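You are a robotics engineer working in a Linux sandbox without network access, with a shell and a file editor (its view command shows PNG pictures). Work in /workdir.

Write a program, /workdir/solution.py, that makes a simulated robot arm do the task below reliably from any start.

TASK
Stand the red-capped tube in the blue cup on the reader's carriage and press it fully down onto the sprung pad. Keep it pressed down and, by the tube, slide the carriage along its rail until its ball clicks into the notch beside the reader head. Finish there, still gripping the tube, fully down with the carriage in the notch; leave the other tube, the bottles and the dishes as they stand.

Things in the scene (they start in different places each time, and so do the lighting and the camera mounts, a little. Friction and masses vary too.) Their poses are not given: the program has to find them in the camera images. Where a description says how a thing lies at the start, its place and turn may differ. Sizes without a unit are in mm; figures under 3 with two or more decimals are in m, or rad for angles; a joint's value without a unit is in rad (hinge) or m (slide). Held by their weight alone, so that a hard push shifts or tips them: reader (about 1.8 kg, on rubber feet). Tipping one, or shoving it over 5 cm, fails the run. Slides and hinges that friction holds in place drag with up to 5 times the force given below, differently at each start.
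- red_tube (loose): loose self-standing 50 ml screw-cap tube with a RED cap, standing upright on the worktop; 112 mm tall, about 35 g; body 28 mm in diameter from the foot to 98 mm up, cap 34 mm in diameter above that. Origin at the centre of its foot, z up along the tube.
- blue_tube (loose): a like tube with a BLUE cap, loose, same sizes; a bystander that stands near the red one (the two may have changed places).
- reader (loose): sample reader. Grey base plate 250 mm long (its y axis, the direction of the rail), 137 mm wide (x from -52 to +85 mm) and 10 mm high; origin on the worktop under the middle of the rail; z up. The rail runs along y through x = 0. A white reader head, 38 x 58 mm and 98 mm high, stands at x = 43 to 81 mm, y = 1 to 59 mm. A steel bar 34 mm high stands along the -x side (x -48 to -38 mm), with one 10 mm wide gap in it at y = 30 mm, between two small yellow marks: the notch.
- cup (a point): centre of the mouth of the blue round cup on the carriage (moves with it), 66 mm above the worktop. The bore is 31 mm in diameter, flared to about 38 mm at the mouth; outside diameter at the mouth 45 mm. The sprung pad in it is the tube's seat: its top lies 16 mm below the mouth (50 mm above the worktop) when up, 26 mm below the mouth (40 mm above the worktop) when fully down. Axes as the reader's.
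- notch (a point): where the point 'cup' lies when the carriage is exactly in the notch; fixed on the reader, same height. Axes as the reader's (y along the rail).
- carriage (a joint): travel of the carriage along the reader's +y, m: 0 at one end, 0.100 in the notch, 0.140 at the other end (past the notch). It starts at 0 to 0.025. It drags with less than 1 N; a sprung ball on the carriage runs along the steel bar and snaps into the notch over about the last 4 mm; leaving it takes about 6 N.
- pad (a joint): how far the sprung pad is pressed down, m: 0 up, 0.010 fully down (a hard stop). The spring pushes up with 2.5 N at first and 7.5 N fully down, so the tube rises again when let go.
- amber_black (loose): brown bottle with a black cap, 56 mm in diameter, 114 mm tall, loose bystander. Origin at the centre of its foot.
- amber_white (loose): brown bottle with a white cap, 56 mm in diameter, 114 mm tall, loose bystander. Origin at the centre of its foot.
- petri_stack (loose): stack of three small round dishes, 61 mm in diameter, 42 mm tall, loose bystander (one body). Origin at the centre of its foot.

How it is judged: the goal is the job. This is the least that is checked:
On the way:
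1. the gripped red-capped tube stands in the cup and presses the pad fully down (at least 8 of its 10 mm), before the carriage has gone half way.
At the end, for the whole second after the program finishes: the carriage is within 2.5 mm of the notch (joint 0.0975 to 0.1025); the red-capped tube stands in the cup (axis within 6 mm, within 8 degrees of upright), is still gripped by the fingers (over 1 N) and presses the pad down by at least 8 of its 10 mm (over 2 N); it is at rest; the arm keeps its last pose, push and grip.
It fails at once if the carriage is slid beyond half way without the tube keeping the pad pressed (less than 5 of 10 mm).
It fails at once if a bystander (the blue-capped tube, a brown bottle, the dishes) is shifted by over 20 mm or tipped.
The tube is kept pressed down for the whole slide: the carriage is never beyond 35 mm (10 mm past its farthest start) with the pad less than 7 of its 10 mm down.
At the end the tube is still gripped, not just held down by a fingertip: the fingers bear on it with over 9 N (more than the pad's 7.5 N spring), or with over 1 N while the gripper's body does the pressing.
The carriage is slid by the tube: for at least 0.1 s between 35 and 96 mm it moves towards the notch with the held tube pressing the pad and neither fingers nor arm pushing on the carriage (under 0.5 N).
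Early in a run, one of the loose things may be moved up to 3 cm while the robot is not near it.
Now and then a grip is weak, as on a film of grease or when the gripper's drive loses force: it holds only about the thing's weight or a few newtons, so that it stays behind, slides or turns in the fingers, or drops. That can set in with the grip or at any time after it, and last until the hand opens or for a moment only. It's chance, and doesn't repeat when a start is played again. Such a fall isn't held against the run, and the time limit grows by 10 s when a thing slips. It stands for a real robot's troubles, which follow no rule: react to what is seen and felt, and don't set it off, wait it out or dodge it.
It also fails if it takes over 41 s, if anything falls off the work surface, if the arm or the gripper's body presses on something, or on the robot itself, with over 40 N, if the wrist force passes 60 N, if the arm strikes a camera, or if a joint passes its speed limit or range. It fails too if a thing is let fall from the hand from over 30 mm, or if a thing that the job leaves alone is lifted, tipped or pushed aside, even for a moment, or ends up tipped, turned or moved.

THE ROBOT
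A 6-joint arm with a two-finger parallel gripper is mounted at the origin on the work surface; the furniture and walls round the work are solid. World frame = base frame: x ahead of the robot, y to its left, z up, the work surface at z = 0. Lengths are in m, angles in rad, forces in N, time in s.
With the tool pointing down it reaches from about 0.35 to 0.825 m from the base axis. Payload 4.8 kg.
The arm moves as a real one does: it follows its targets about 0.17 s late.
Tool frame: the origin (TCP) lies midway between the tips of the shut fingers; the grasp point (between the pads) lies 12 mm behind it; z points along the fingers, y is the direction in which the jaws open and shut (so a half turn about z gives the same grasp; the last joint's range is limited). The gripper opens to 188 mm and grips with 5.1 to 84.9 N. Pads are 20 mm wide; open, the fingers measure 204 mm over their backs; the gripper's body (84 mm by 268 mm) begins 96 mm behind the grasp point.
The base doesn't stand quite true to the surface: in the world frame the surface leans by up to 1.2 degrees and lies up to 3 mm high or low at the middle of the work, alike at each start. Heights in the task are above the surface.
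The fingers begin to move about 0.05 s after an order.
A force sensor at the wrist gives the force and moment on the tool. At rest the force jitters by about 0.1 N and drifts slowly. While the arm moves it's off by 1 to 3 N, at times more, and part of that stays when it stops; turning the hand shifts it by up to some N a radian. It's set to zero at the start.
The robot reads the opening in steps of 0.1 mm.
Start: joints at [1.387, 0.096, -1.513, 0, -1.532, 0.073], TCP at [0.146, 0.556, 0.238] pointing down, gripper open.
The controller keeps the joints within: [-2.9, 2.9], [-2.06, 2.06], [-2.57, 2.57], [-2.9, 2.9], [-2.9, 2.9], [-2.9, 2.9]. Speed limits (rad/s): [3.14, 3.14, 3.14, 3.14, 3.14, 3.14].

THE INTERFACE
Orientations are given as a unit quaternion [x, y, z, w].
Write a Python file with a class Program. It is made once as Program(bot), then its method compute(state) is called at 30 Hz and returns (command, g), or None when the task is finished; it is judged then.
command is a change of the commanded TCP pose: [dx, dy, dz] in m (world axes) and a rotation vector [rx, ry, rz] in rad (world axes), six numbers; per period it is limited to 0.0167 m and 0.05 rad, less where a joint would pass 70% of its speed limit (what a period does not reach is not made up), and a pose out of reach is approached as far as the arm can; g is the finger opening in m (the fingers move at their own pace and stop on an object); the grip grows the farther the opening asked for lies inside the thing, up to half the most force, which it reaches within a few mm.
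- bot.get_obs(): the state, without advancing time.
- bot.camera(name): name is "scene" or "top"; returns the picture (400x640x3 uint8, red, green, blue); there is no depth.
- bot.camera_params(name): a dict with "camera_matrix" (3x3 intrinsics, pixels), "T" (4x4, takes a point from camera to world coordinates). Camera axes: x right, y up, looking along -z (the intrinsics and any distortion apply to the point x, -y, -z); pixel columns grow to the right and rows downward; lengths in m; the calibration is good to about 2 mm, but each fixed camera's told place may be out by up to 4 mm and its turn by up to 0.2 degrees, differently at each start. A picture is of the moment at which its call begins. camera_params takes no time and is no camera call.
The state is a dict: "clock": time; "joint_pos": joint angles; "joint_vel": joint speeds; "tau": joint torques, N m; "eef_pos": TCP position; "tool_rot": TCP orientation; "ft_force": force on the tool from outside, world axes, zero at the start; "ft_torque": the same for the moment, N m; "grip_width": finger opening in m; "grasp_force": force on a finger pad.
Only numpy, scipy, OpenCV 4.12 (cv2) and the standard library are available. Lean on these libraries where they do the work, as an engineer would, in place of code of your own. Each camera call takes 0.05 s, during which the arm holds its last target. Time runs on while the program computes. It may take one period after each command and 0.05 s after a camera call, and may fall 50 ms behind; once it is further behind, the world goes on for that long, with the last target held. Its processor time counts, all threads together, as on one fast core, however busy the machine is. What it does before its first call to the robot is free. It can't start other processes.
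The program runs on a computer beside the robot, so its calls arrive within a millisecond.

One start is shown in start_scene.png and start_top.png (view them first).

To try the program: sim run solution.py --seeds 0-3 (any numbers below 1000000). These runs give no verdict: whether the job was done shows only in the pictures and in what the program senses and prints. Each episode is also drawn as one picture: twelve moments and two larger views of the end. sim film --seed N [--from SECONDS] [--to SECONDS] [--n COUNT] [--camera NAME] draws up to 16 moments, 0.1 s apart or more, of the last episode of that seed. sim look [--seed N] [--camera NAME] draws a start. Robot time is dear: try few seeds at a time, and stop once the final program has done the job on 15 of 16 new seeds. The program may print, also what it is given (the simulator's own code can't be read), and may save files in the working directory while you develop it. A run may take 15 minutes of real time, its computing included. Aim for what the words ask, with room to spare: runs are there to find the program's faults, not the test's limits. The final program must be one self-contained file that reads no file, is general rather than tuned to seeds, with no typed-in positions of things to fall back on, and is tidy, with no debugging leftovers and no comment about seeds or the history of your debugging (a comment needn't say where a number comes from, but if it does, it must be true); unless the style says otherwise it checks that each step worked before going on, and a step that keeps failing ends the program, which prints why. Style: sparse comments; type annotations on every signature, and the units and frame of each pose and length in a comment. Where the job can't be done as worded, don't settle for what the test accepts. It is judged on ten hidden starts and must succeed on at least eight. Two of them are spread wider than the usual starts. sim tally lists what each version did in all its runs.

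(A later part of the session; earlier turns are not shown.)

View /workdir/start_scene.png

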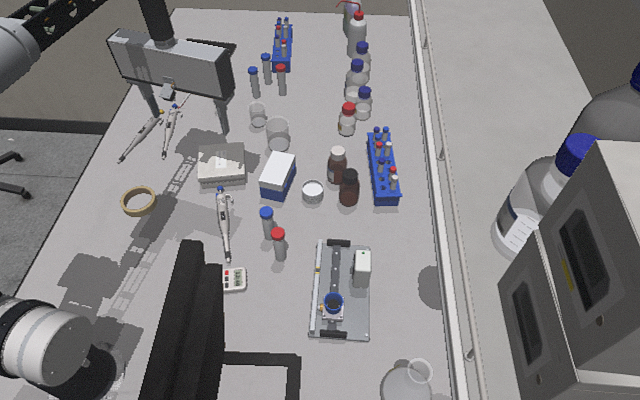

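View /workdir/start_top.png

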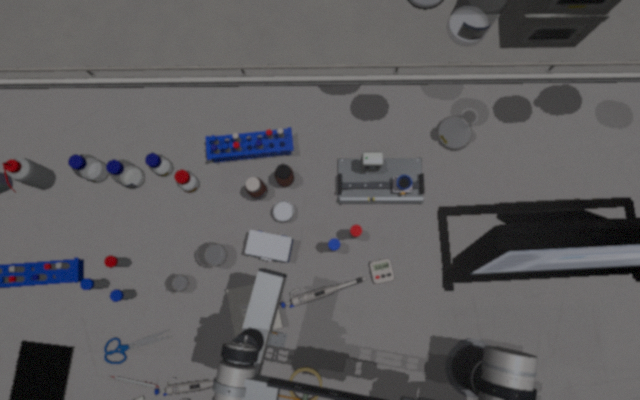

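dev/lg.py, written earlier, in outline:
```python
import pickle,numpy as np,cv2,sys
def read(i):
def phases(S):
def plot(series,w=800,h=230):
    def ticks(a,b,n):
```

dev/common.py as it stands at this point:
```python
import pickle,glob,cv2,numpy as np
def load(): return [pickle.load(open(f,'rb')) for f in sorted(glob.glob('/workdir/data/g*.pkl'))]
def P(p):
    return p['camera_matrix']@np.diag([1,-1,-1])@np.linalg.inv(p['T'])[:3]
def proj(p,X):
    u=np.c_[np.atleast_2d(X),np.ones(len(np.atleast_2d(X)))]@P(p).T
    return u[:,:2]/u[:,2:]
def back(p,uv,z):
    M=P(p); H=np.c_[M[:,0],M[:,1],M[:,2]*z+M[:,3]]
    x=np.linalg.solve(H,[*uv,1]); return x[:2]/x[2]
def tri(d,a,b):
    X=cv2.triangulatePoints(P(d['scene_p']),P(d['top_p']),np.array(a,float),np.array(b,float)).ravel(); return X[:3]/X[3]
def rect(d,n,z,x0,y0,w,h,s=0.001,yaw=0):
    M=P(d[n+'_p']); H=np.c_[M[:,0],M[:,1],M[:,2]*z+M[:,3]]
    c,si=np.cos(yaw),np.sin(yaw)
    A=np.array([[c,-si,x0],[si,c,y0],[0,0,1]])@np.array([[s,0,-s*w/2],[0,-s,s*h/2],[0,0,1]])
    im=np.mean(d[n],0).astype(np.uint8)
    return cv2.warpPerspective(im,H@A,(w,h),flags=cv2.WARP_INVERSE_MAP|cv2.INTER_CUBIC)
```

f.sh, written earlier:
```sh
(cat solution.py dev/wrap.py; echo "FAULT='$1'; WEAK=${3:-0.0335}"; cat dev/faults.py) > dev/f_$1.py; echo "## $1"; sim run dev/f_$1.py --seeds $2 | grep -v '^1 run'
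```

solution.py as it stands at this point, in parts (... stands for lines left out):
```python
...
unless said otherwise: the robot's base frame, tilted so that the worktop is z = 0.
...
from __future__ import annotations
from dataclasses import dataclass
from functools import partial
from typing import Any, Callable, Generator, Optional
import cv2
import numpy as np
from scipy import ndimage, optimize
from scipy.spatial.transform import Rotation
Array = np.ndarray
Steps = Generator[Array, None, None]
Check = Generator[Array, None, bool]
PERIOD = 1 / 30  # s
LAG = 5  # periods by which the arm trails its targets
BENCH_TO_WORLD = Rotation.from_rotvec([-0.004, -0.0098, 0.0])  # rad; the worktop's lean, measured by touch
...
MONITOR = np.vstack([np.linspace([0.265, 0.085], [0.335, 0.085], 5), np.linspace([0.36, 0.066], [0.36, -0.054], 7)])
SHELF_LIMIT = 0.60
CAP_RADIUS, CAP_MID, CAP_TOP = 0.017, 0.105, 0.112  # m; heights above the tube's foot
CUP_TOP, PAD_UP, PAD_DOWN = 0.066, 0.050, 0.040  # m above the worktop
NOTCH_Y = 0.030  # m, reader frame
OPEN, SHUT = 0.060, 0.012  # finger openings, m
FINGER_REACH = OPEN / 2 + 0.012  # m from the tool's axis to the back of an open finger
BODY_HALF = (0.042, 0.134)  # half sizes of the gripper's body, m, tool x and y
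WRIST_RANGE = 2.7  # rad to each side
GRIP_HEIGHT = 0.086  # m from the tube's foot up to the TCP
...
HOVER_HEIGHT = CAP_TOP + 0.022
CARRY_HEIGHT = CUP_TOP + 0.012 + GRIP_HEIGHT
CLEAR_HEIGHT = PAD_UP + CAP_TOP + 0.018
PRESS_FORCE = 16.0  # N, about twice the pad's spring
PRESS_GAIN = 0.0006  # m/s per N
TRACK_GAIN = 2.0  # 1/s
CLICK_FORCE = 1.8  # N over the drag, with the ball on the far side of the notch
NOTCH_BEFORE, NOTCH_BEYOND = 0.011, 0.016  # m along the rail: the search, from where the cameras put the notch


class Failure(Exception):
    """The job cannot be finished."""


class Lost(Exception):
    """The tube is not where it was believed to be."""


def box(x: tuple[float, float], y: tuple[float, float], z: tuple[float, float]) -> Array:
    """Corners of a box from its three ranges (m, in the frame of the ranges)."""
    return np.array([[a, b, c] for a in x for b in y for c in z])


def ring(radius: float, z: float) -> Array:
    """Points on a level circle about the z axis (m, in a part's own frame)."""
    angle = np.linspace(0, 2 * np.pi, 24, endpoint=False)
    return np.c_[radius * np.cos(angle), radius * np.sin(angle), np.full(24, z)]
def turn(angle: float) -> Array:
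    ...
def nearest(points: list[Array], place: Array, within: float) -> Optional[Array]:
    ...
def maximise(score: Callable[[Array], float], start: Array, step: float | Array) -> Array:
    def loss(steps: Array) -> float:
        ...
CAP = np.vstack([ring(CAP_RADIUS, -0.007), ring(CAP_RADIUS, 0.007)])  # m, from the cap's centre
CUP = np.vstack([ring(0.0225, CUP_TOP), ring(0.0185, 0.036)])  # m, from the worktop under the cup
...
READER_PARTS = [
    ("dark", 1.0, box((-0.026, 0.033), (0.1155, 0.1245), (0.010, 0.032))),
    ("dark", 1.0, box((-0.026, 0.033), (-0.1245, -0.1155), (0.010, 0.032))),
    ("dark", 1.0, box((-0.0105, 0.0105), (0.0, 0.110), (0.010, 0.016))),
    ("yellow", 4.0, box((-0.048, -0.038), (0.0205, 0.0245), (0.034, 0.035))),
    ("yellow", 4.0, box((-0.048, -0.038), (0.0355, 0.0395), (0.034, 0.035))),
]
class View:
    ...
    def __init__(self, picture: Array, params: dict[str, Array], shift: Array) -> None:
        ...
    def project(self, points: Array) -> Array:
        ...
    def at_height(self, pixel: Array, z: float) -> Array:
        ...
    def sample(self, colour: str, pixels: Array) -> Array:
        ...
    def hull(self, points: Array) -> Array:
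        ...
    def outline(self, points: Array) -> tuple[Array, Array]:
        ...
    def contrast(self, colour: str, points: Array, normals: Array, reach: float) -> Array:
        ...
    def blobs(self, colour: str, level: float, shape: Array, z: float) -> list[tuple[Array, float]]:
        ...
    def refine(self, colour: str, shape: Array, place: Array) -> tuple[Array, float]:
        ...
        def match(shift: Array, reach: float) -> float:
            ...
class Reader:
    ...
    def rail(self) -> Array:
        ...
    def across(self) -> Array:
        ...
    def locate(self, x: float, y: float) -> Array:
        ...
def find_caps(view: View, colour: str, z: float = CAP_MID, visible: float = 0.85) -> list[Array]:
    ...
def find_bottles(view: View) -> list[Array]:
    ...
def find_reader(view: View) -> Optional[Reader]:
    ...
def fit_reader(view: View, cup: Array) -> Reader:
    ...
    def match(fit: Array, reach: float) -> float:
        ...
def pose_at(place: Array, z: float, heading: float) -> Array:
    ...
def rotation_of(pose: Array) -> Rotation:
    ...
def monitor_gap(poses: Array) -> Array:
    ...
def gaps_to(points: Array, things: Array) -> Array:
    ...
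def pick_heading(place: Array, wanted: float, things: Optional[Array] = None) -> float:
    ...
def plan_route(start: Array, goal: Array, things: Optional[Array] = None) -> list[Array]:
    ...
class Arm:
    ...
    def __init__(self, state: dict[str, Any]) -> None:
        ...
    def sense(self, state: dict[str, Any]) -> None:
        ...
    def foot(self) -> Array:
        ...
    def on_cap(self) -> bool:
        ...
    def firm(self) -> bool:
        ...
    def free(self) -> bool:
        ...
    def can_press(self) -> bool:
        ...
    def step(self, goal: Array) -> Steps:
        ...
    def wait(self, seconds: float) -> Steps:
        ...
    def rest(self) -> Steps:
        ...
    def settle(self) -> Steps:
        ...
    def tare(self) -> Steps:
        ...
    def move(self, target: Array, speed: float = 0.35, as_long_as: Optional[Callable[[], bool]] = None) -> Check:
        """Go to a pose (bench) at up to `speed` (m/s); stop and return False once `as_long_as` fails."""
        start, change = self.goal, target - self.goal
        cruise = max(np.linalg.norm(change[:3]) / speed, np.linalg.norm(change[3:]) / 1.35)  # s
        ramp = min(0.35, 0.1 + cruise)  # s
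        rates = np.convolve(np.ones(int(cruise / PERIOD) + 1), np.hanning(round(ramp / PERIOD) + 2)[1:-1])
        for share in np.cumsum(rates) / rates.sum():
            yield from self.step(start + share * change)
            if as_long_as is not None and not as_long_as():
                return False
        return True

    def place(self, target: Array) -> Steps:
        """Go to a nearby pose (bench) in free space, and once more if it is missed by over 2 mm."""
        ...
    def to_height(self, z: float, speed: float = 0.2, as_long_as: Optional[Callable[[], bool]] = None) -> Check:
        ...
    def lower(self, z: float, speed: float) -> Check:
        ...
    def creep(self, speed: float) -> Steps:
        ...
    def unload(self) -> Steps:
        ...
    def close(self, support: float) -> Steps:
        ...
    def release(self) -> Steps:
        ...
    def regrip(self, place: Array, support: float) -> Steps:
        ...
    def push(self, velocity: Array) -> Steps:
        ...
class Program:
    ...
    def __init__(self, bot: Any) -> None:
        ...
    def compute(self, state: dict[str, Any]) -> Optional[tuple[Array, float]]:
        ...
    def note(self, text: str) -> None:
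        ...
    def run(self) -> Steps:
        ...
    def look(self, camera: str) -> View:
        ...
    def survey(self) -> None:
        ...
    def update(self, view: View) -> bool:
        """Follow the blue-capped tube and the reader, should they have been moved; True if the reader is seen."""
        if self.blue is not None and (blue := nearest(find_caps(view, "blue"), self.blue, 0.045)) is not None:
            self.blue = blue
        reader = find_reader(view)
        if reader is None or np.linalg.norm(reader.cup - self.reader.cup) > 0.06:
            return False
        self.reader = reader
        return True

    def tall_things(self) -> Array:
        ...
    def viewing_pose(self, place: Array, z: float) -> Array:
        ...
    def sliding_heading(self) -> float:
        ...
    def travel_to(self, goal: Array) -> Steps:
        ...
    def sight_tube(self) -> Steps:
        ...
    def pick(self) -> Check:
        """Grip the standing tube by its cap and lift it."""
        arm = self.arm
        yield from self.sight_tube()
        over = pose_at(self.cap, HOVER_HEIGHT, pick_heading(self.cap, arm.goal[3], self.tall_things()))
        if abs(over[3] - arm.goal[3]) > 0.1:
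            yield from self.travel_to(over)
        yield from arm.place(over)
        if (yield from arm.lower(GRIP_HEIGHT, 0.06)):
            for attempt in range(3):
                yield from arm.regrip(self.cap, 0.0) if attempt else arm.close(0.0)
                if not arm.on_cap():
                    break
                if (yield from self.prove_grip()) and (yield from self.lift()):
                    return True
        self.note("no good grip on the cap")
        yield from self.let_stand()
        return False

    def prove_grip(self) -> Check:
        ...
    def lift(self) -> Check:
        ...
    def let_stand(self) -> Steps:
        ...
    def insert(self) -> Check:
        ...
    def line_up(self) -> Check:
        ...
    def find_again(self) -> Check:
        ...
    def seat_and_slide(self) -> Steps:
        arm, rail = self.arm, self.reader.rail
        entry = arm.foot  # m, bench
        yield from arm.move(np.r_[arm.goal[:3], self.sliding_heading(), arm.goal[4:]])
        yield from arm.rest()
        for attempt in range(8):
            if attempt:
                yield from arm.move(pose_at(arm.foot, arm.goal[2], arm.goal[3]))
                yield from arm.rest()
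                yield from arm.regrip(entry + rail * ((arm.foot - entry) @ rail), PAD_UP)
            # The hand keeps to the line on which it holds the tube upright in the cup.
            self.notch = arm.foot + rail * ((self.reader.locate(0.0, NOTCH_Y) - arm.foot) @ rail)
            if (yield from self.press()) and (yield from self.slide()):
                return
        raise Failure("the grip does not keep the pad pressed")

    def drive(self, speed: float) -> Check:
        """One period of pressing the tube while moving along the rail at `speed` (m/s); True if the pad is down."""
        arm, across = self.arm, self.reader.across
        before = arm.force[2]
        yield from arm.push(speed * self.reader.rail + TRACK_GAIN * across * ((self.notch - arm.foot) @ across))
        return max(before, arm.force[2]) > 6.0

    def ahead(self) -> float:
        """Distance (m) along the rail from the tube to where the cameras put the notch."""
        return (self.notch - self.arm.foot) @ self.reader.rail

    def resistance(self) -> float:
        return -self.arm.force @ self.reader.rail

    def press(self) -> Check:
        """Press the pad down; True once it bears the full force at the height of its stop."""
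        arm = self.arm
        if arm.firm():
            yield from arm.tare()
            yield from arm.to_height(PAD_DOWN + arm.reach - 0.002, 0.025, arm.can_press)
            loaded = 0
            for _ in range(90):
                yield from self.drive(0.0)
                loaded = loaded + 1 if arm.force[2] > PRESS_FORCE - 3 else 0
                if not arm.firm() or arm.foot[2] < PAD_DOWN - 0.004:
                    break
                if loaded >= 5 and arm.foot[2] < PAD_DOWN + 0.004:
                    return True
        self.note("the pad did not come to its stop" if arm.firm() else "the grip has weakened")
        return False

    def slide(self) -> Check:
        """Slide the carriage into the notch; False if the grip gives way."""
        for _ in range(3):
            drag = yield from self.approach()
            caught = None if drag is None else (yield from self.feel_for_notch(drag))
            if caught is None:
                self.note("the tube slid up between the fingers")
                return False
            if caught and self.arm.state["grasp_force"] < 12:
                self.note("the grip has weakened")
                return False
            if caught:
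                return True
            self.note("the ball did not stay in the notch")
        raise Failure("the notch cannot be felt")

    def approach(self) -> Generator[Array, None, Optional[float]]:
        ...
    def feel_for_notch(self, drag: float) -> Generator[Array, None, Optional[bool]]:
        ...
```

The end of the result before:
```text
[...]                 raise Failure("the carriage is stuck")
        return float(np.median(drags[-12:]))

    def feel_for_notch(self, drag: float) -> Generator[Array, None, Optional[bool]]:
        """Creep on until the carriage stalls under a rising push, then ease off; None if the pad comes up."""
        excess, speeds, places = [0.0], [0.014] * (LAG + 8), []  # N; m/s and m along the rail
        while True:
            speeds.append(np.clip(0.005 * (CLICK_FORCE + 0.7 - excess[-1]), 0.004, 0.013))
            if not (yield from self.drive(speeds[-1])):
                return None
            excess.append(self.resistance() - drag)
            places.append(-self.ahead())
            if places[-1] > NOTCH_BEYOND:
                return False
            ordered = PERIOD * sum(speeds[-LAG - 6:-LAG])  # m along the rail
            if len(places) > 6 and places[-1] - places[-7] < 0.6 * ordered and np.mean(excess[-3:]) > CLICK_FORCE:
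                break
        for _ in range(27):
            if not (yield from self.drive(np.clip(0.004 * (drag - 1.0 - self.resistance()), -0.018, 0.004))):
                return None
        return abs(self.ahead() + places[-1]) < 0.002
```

```bash
cd /workdir; python3 - <<'E'
s=open('solution.py').read()
def rep(a,b):
    global s
    assert s.count(a)==1,(s.count(a),a)
    s=s.replace(a,b)
rep("yield from arm.regrip(self.cap, 0.0) if attempt else arm.close(0.0)","yield from (arm.regrip(self.cap, 0.0) if attempt else arm.close(0.0))")
a=s.index("    def slide(")
s=s[:a]+'''    def slide(self) -> Steps:
        """Slide the carriage into the notch and come to rest there."""
        for _ in range(3):
            drag = yield from self.approach()
            if (yield from self.feel_for_notch(drag)) and (yield from self.ease_off(drag)):
                return
            self.note("the ball did not stay in the notch")
        raise Failure("the notch cannot be felt")

    def approach(self) -> Generator[Array, None, float]:
        """Run up to just short of the notch, backing away first if too near; returns the drag (N)."""
        drags = []
        deadline = self.arm.state["clock"] + 8.0
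        backing = self.ahead() < 2 * NOTCH_BEFORE
        while backing or self.ahead() > NOTCH_BEFORE:
            backing = backing and self.ahead() < 2 * NOTCH_BEFORE
            yield from self.drive(-0.025 if backing else np.clip(2.0 * (self.ahead() - NOTCH_BEFORE), 0.014, 0.05))
            drags.append(self.resistance())
            if abs(drags[-1]) > 20 or self.arm.state["clock"] > deadline:
                raise Failure("the carriage is stuck")
        return float(np.median(drags[-12:]))

    def feel_for_notch(self, drag: float) -> Check:
        """Creep on until the carriage stalls under a push that exceeds the drag."""
        excess, speeds, aheads = [0.0], [0.014] * (LAG + 6), []  # N; m/s and m along the rail
        while self.ahead() > -NOTCH_BEYOND:
            speeds.append(np.clip(0.005 * (CLICK_FORCE + 0.7 - excess[-1]), 0.004, 0.013))
            yield from self.drive(speeds[-1])
            excess.append(self.resistance() - drag)
            aheads.append(self.ahead())
            ordered = PERIOD * sum(speeds[-LAG - 6:-LAG])  # m along the rail
            if len(aheads) > 6 and aheads[-7] - aheads[-1] < 0.6 * ordered and np.mean(excess[-3:]) > CLICK_FORCE:
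                return True
        return False

    def ease_off(self, drag: float) -> Check:
        """Take the push off the ball and stop; True if the notch has kept the carriage in place."""
        arm = self.arm
        caught = self.ahead()  # m along the rail
        for period in range(75):
            yield from self.drive(np.clip(0.004 * (drag - 1.0 - self.resistance()), -0.018, 0.004))
            if period > 22 and arm.force[2] > PRESS_FORCE - 3:
                break
        yield from arm.rest()
        if arm.force[2] < 10 or arm.state["grasp_force"] < 12:
            raise Slipped("the grip no longer holds the pad at its stop")
        return abs(self.ahead() - caught) < 0.002
'''
rep('''class Lost(Exception):
    """The tube is not where it was believed to be."""
''','''class Lost(Exception):
    """The tube is not where it was believed to be."""


class Slipped(Exception):
    """The tube is in the cup, but the grip does not keep it pressed down."""
''')
rep('''            if (yield from self.press()) and (yield from self.slide()):
                return
''','''            try:
                yield from self.press()
                yield from self.slide()
                return
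            except Slipped as reason:
                self.note(str(reason))
''')
a=s.index("    def drive("); b=s.index("    def ahead(")
s=s[:a]+'''    def follow_rail(self, speed: float) -> Steps:
        """One period of pressing the tube while moving along the rail at `speed` (m/s)."""
        arm, across = self.arm, self.reader.across
        yield from arm.push(speed * self.reader.rail + TRACK_GAIN * across * ((self.notch - arm.foot) @ across))

    def drive(self, speed: float) -> Steps:
        """As follow_rail, but only for as long as the pad stays down."""
        before = self.arm.force[2]
        yield from self.follow_rail(speed)
        if max(before, self.arm.force[2]) < 6.0:
            raise Slipped("the tube slid up between the fingers and let the pad rise")

'''+s[b:]
rep('''    def press(self) -> Check:
        """Press the pad down; True once it bears the full force at the height of its stop."""''','''    def press(self) -> Steps:
        """Press the pad down until it bears the full force at the height of its stop."""''')
rep("yield from self.drive(0.0)","yield from self.follow_rail(0.0)")
rep('''                    return True
        self.note("the pad did not come to its stop" if arm.firm() else "the grip has weakened")
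        return False
''','''                    return
        raise Slipped("the pad did not come to its stop" if arm.firm() else "the grip has weakened")
''')
open('solution.py','w').write(s)
E
awk 'length>125' solution.py; python3 -m pyflakes solution.py 2>&1 | head; bash dev/f.sh slide 164 0.0333; bash dev/f.sh weaklift 128 0.0329; bash dev/f.sh skip 126
```

```text
## slide
seed 164: ran (25.24 s, 0.29 s of it while the program computed)
  peaks (forces smoothed over 0.04 s; joint_speed as a share of its limit): {'wrist_N': 20.72, 'joint_speed': 0.43}
  printed:
    log 9e1cb
    fault at 15.3083
    15.5 s: the tube slid up between the fingers and let the pad rise
    23.9 s: done, the carriage is in the notch with the pad pressed
    end: s 11.7 across 0.5 footz 39.3 f [ 0.2 -0.7 17. ] w 31.7 yaw 2 [0.569 0.16 ] shift [ 1.4 -1.9  0. ]
seed 164 drawn, picture: /workdir/pics/film_51_164.png
## weaklift
seed 128: ran (38.61 s, 0.44 s of it while the program computed)
  peaks (forces smoothed over 0.04 s; joint_speed as a share of its limit): {'wrist_N': 25.71, 'joint_speed': 0.44}
  printed:
    log ec280
    fault at 6.7667
    6.8 s: the grip weakened in the lift
    15.3 s: the tube did not enter the cup
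    37.3 s: done, the carriage is in the notch with the pad pressed
    end: s 2.3 across -1.4 footz 40.1 f [ 0.4 -0.1 16. ] w 31.5 yaw 19 [0.426 0.261] shift [ 0.7 -0.8  0. ]
seed 128 drawn, picture: /workdir/pics/film_52_128.png
## skip
seed 126: ran (26.52 s, 0.25 s of it while the program computed)
  peaks (forces smoothed over 0.04 s; joint_speed as a share of its limit): {'wrist_N': 19.7, 'joint_speed': 0.43}
  printed:
    log 58bc8
    19.1 s: the ball did not stay in the notch
    25.2 s: done, the carriage is in the notch with the pad pressed
    end: s 0.1 across -3.7 footz 39.9 f [-0.8  1.8 17.2] w 31.7 yaw 15 [0.547 0.166] shift [ 0.2 -4.3  0. ]
seed 126 drawn, picture: /workdir/pics/film_53_126.png
```

```bash
cd /workdir; cat > dev/a10.py <<'E'
import sys; sys.path.insert(0,'/workdir')
from lg import *
from solution import *
from common import proj
S,P=read('ec280'); phases([s for s in S if 6.6<s['t']<17])
T=[]
for i in ('ec280','9e1cb','bd4be'):
    S,P=read(i)
    for n,im,par,s in P[2:]:
        v=View(im,par,S[-1]['shifts']['scene']); a=Arm(s)
        if a.pose[2]>.155:
            e=a.foot-CAP_MID*a.axis; c=nearest(find_caps(v,'red',e[2],.5),e,.03); r=find_reader(v); print(i,s['clock'],'offset',(c-e)*1e3,r.cup*1e3,r.travel*1e3)
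            k=7; big=cv2.resize(im,None,fx=k,fy=k,interpolation=cv2.INTER_CUBIC)
            cv2.polylines(big,[np.round((v.project(ring(.014,0)+c+CAP_MID*a.axis)+.5)*k-.5).astype(np.int32)],True,(0,255,0),1)
            u=(v.project(e-[0,0,.05])*k).astype(int); T.append(big[u[1]-330:u[1]+370,u[0]-220:u[0]+220,::-1])
cv2.imwrite('pics/z2.png',np.hstack(T))
S,P=read('9e1cb'); phases([s for s in S if 9.5<s['t']]); cv2.imwrite('pics/z1.png',slideplot(S,1400))
E
python3 dev/a10.py; sim tally | tail -8
```

View /workdir/pics/z2.png

View /workdir/pics/z1.png

```text
6.63 pick/lift/to_height [472.8 139.3  86.1] [-92.9   0.1  -0.1] f [-0.1  0.  -1. ] w 31.6 gf 42
7.23 pick/lift [475.4 139.9 130.1] [-92.9   0.3  -0.6] f [ 0.4 -0.7 -0.7] w 31.6 gf 42
7.57 pick/lift/lower/tare [472.6 138.9 118. ] [-92.9   0.1  -0.1] f [ 0.  -0.2 -0.2] w 31.6 gf 20
7.67 pick/lift/lower/to_height [472.7 139.  117.5] [-92.9   0.1  -0.1] f [-0.1  0.1 -0.2] w 31.6 gf 20
8.77 pick/lift/lower [472.6 139.2  87.8] [-92.9   0.1  -0.1] f [-0.  -0.5 -0.3] w 31.6 gf 20
8.97 pick/regrip/unload [472.7 139.3  86.2] [-92.8   0.1  -0.1] f [-0.1 -0.2  0. ] w 31.6 gf 20
9.17 pick/regrip/release [472.7 139.3  86.1] [-92.9   0.2  -0.2] f [-0.2 -0.1 -0.1] w 31.6 gf 20
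9.83 pick/regrip/place [472.8 138.8  86.1] [-92.9   0.1  -0.1] f [-0.1 -0.2  0.3] w 59.4 gf 0
9.93 pick/regrip/place/settle [472.8 138.8  86. ] [-92.9   0.1  -0.1] f [-0.1  0.1  0.3] w 59.9 gf 0
10.13 pick/regrip/close [472.8 138.4  85.6] [-93.    0.1  -0.1] f [-0.1 -0.1  0.3] w 60.0 gf 0
10.57 pick/prove_grip/creep [472.  137.7  85.5] [-93.   0.   0.] f [ 0.1  0.1 -0. ] w 31.3 gf 42
10.90 pick/prove_grip [472.2 137.5  85.3] [-93.   -0.    0.1] f [-1.5 -0.3  7.1] w 31.3 gf 42
11.10 pick/lift/to_height [472.4 138.1  85.2] [-93.1  -0.    0. ] f [-3.  -0.7 12.3] w 31.3 gf 42
11.83 insert/line_up/line_up/travel_to [471.9 136.6 152.1] [-93.2  -0.1   0.2] f [ 0.2 -0.6  1.4] w 31.3 gf 42
12.63 insert/line_up/line_up/travel_to/settle [418.1 283.1 166.6] [-82.2   0.3  -0.2] f [-3.9  4.2 -1.6] w 31.3 gf 42
12.97 insert/line_up/line_up/place [413.5 295.1 165. ] [-81.5  -0.   -0. ] f [ 0.1 -0.3 -0.1] w 31.3 gf 42
13.65 insert/line_up/line_up/place/settle [424.3 268.1 163.7] [-81.8  -0.2   0.1] f [ 0.3 -0.1  0. ] w 31.3 gf 42
13.88 insert/line_up/line_up/place [425.2 260.  163.6] [-81.9  -0.3   0.2] f [-0.2  0.3 -0.4] w 31.3 gf 42
14.02 insert/line_up/line_up/place/settle [425.2 259.9 163.6] [-81.8  -0.3   0.2] f [ 0.1 -0.7 -0.5] w 31.3 gf 42
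14.28 insert/lower/tare [425.4 263.1 163.9] [-81.4   0.1  -0.1] f [-0.3 -0.  -0.1] w 31.3 gf 42
14.38 insert/lower/to_height [425.2 263.7 163.9] [-81.4   0.2  -0.1] f [ 0.1 -0.2  0.2] w 31.3 gf 42
15.12 insert/lower [425.1 264.8 149.8] [-81.2   0.3  -0.2] f [-0.   0.6  8.1] w 31.3 gf 42
15.32 insert/to_height [425.7 265.2 149.1] [-81.3   0.3  -0.3] f [-2.6 -0.9 25.6] w 31.3 gf 43
15.78 insert/travel_to [422.3 262.6 165.6] [-81.4  -0.2   0.4] f [-2.4 -2.1  1.7] w 31.3 gf 42
16.48 insert/travel_to/settle [470.2 154.3 182.8] [-91.4  -0.1  -0.6] f [ 2.2 -6.2  0.4] w 31.3 gf 42
16.78 insert/lower/tare [472.  140.4 181.3] [-92.8   0.1  -0.1] f [-0.4 -0.1 -0.2] w 31.3 gf 42
16.88 insert/lower/to_height [471.7 139.9 180.8] [-92.8   0.1  -0.1] f [-0.   0.3  0. ] w 31.3 gf 42
ec280 13.0167 offset [ 0.7 -1.1  0. ] [425.8 261.    0. ] 98.75055349849735
ec280 27.0417 offset [ 0.4 -0.6  0. ] [425.8 261.1   0. ] 98.64339233122843
9e1cb 8.125 offset [ 0.9 -2.7  0. ] [568.5 160.3   0. ] 95.84115677669872
bd4be 8.1667 offset [ 1.  -2.8  0. ] [568.5 160.4   0. ] 95.73462890426057
9.51 insert/lower/to_height [567.1 161.5 163.4] [-97.9  -0.    0.2] f [0.1 0.1 0.1] w 31.7 gf 42
10.21 insert/lower [567.8 162.7 143.6] [-97.8   0.    0. ] f [0.3 0.1 1. ] w 31.7 gf 42
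10.41 seat_and_slide [568.1 162.9 141.4] [-97.8   0.   -0. ] f [0.4 0.2 0.8] w 31.7 gf 42
12.31 seat_and_slide/press/tare [566.9 163.6 139.7] [2.7 0.  0.3] f [0.7 1.  0.8] w 31.7 gf 42
12.41 seat_and_slide/press/to_height [566.4 163.6 139.7] [2.7 0.  0.3] f [ 0.1  0.1 -0.1] w 31.7 gf 42
13.38 seat_and_slide/press/follow_rail/push [568.1 163.3 127.9] [2.5 0.1 0.2] f [0.3 0.1 6.6] w 31.7 gf 42
13.84 seat_and_slide/slide/approach/drive/follow_rail/push [568.8 163.4 126.5] [2.4 0.2 0. ] f [ 0.1 -0.2 18.2] w 31.7 gf 42
15.47 seat_and_slide [559.  228.9 121.1] [1.8 0.4 0.8] f [-0.6 -0.8 -3. ] w 33.2 gf 0
16.01 seat_and_slide/regrip/unload [558.2 231.5 123. ] [2.4 0.2 0.2] f [-0.4 -0.4 -0. ] w 33.3 gf 0
16.21 seat_and_slide/regrip/release [558.2 231.1 123.4] [2.4 0.2 0.1] f [-0.3 -0.5 -0. ] w 33.3 gf 0
16.88 seat_and_slide/regrip/place [558.4 230.8 123.5] [2.5 0.1 0. ] f [-0.2 -0.6 -0.3] w 59.4 gf 0
17.14 seat_and_slide/regrip/place/settle [559.6 231.2 128.2] [2.5 0.1 0. ] f [-1.5 -0.3 -1.5] w 60.0 gf 0
17.57 seat_and_slide/regrip/close [566.  232.2 136.2] [ 2.3  0.1 -0.1] f [-0.3 -0.6  0. ] w 60.0 gf 0
18.01 seat_and_slide/press/tare [565.5 231.9 136.1] [ 2.3  0.  -0. ] f [-0.5 -0.4  0. ] w 31.7 gf 42
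18.11 seat_and_slide/press/to_height [565.5 231.9 136.1] [ 2.3  0.  -0. ] f [0. 0. 0.] w 31.7 gf 42
18.91 seat_and_slide/press/follow_rail/push [566.2 231.8 127.7] [ 2.7 -0.  -0.1] f [ 0.2 -1.2  7.5] w 31.7 gf 42
19.88 seat_and_slide/slide/approach/drive/follow_rail/push [566.3 231.7 125.6] [ 2.7 -0.  -0.1] f [ 0.4 -1.1 13.5] w 31.7 gf 42
21.11 seat_and_slide/slide/feel_for_notch/feel_for_notch/drive/follow_rail/push [565.3 245.5 125.4] [ 2.6 -0.1 -0. ] f [ 0.8 -2.2 16.6] w 31.7 gf 42
22.94 seat_and_slide/slide/ease_off/drive/follow_rail/push [563.5 268.5 125.4] [ 2.5 -0.1  0.1] f [ 1.4 -4.1 16.7] w 31.7 gf 42
23.74 seat_and_slide/slide/ease_off [564.6 267.7 125.3] [ 2.8  0.  -0.1] f [ 0.2 -0.4 17.4] w 31.7 gf 42
23.94  [564.6 267.7 125.4] [ 2.8  0.1 -0.1] f [ 0.2 -0.7 17. ] w 31.7 gf 42
version 14, dev/f_slide.py: 1 runs, on seeds 164; peak wrist force 23 N, highest fall 1 mm, largest shift of a thing to be left alone 0 mm
version 15, dev/f_high.py: 1 runs, on seeds 117; peak wrist force 22 N, highest fall 1 mm, largest shift of a thing to be left alone 0 mm
version 16, dev/f_cupdrop.py: 1 runs, on seeds 22; peak wrist force 22 N, highest fall 18 mm, largest shift of a thing to be left alone 0 mm
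version 17, dev/f_weaklift.py: 1 runs, on seeds 128; peak wrist force 38 N, highest fall 25 mm, largest shift of a thing to be left alone 0 mm
version 18, dev/f_slide.py: 1 runs, on seeds 164; peak wrist force 21 N, highest fall 0 mm, largest shift of a thing to be left alone 0 mm
version 19, dev/f_weaklift.py: 1 runs, on seeds 128; peak wrist force 26 N, highest fall 1 mm, largest shift of a thing to be left alone 0 mm
version 20, dev/f_skip.py: 1 runs, on seeds 126; peak wrist force 20 N, highest fall 0 mm, largest shift of a thing to be left alone 0 mm
The program as it stands hasn't run.
```

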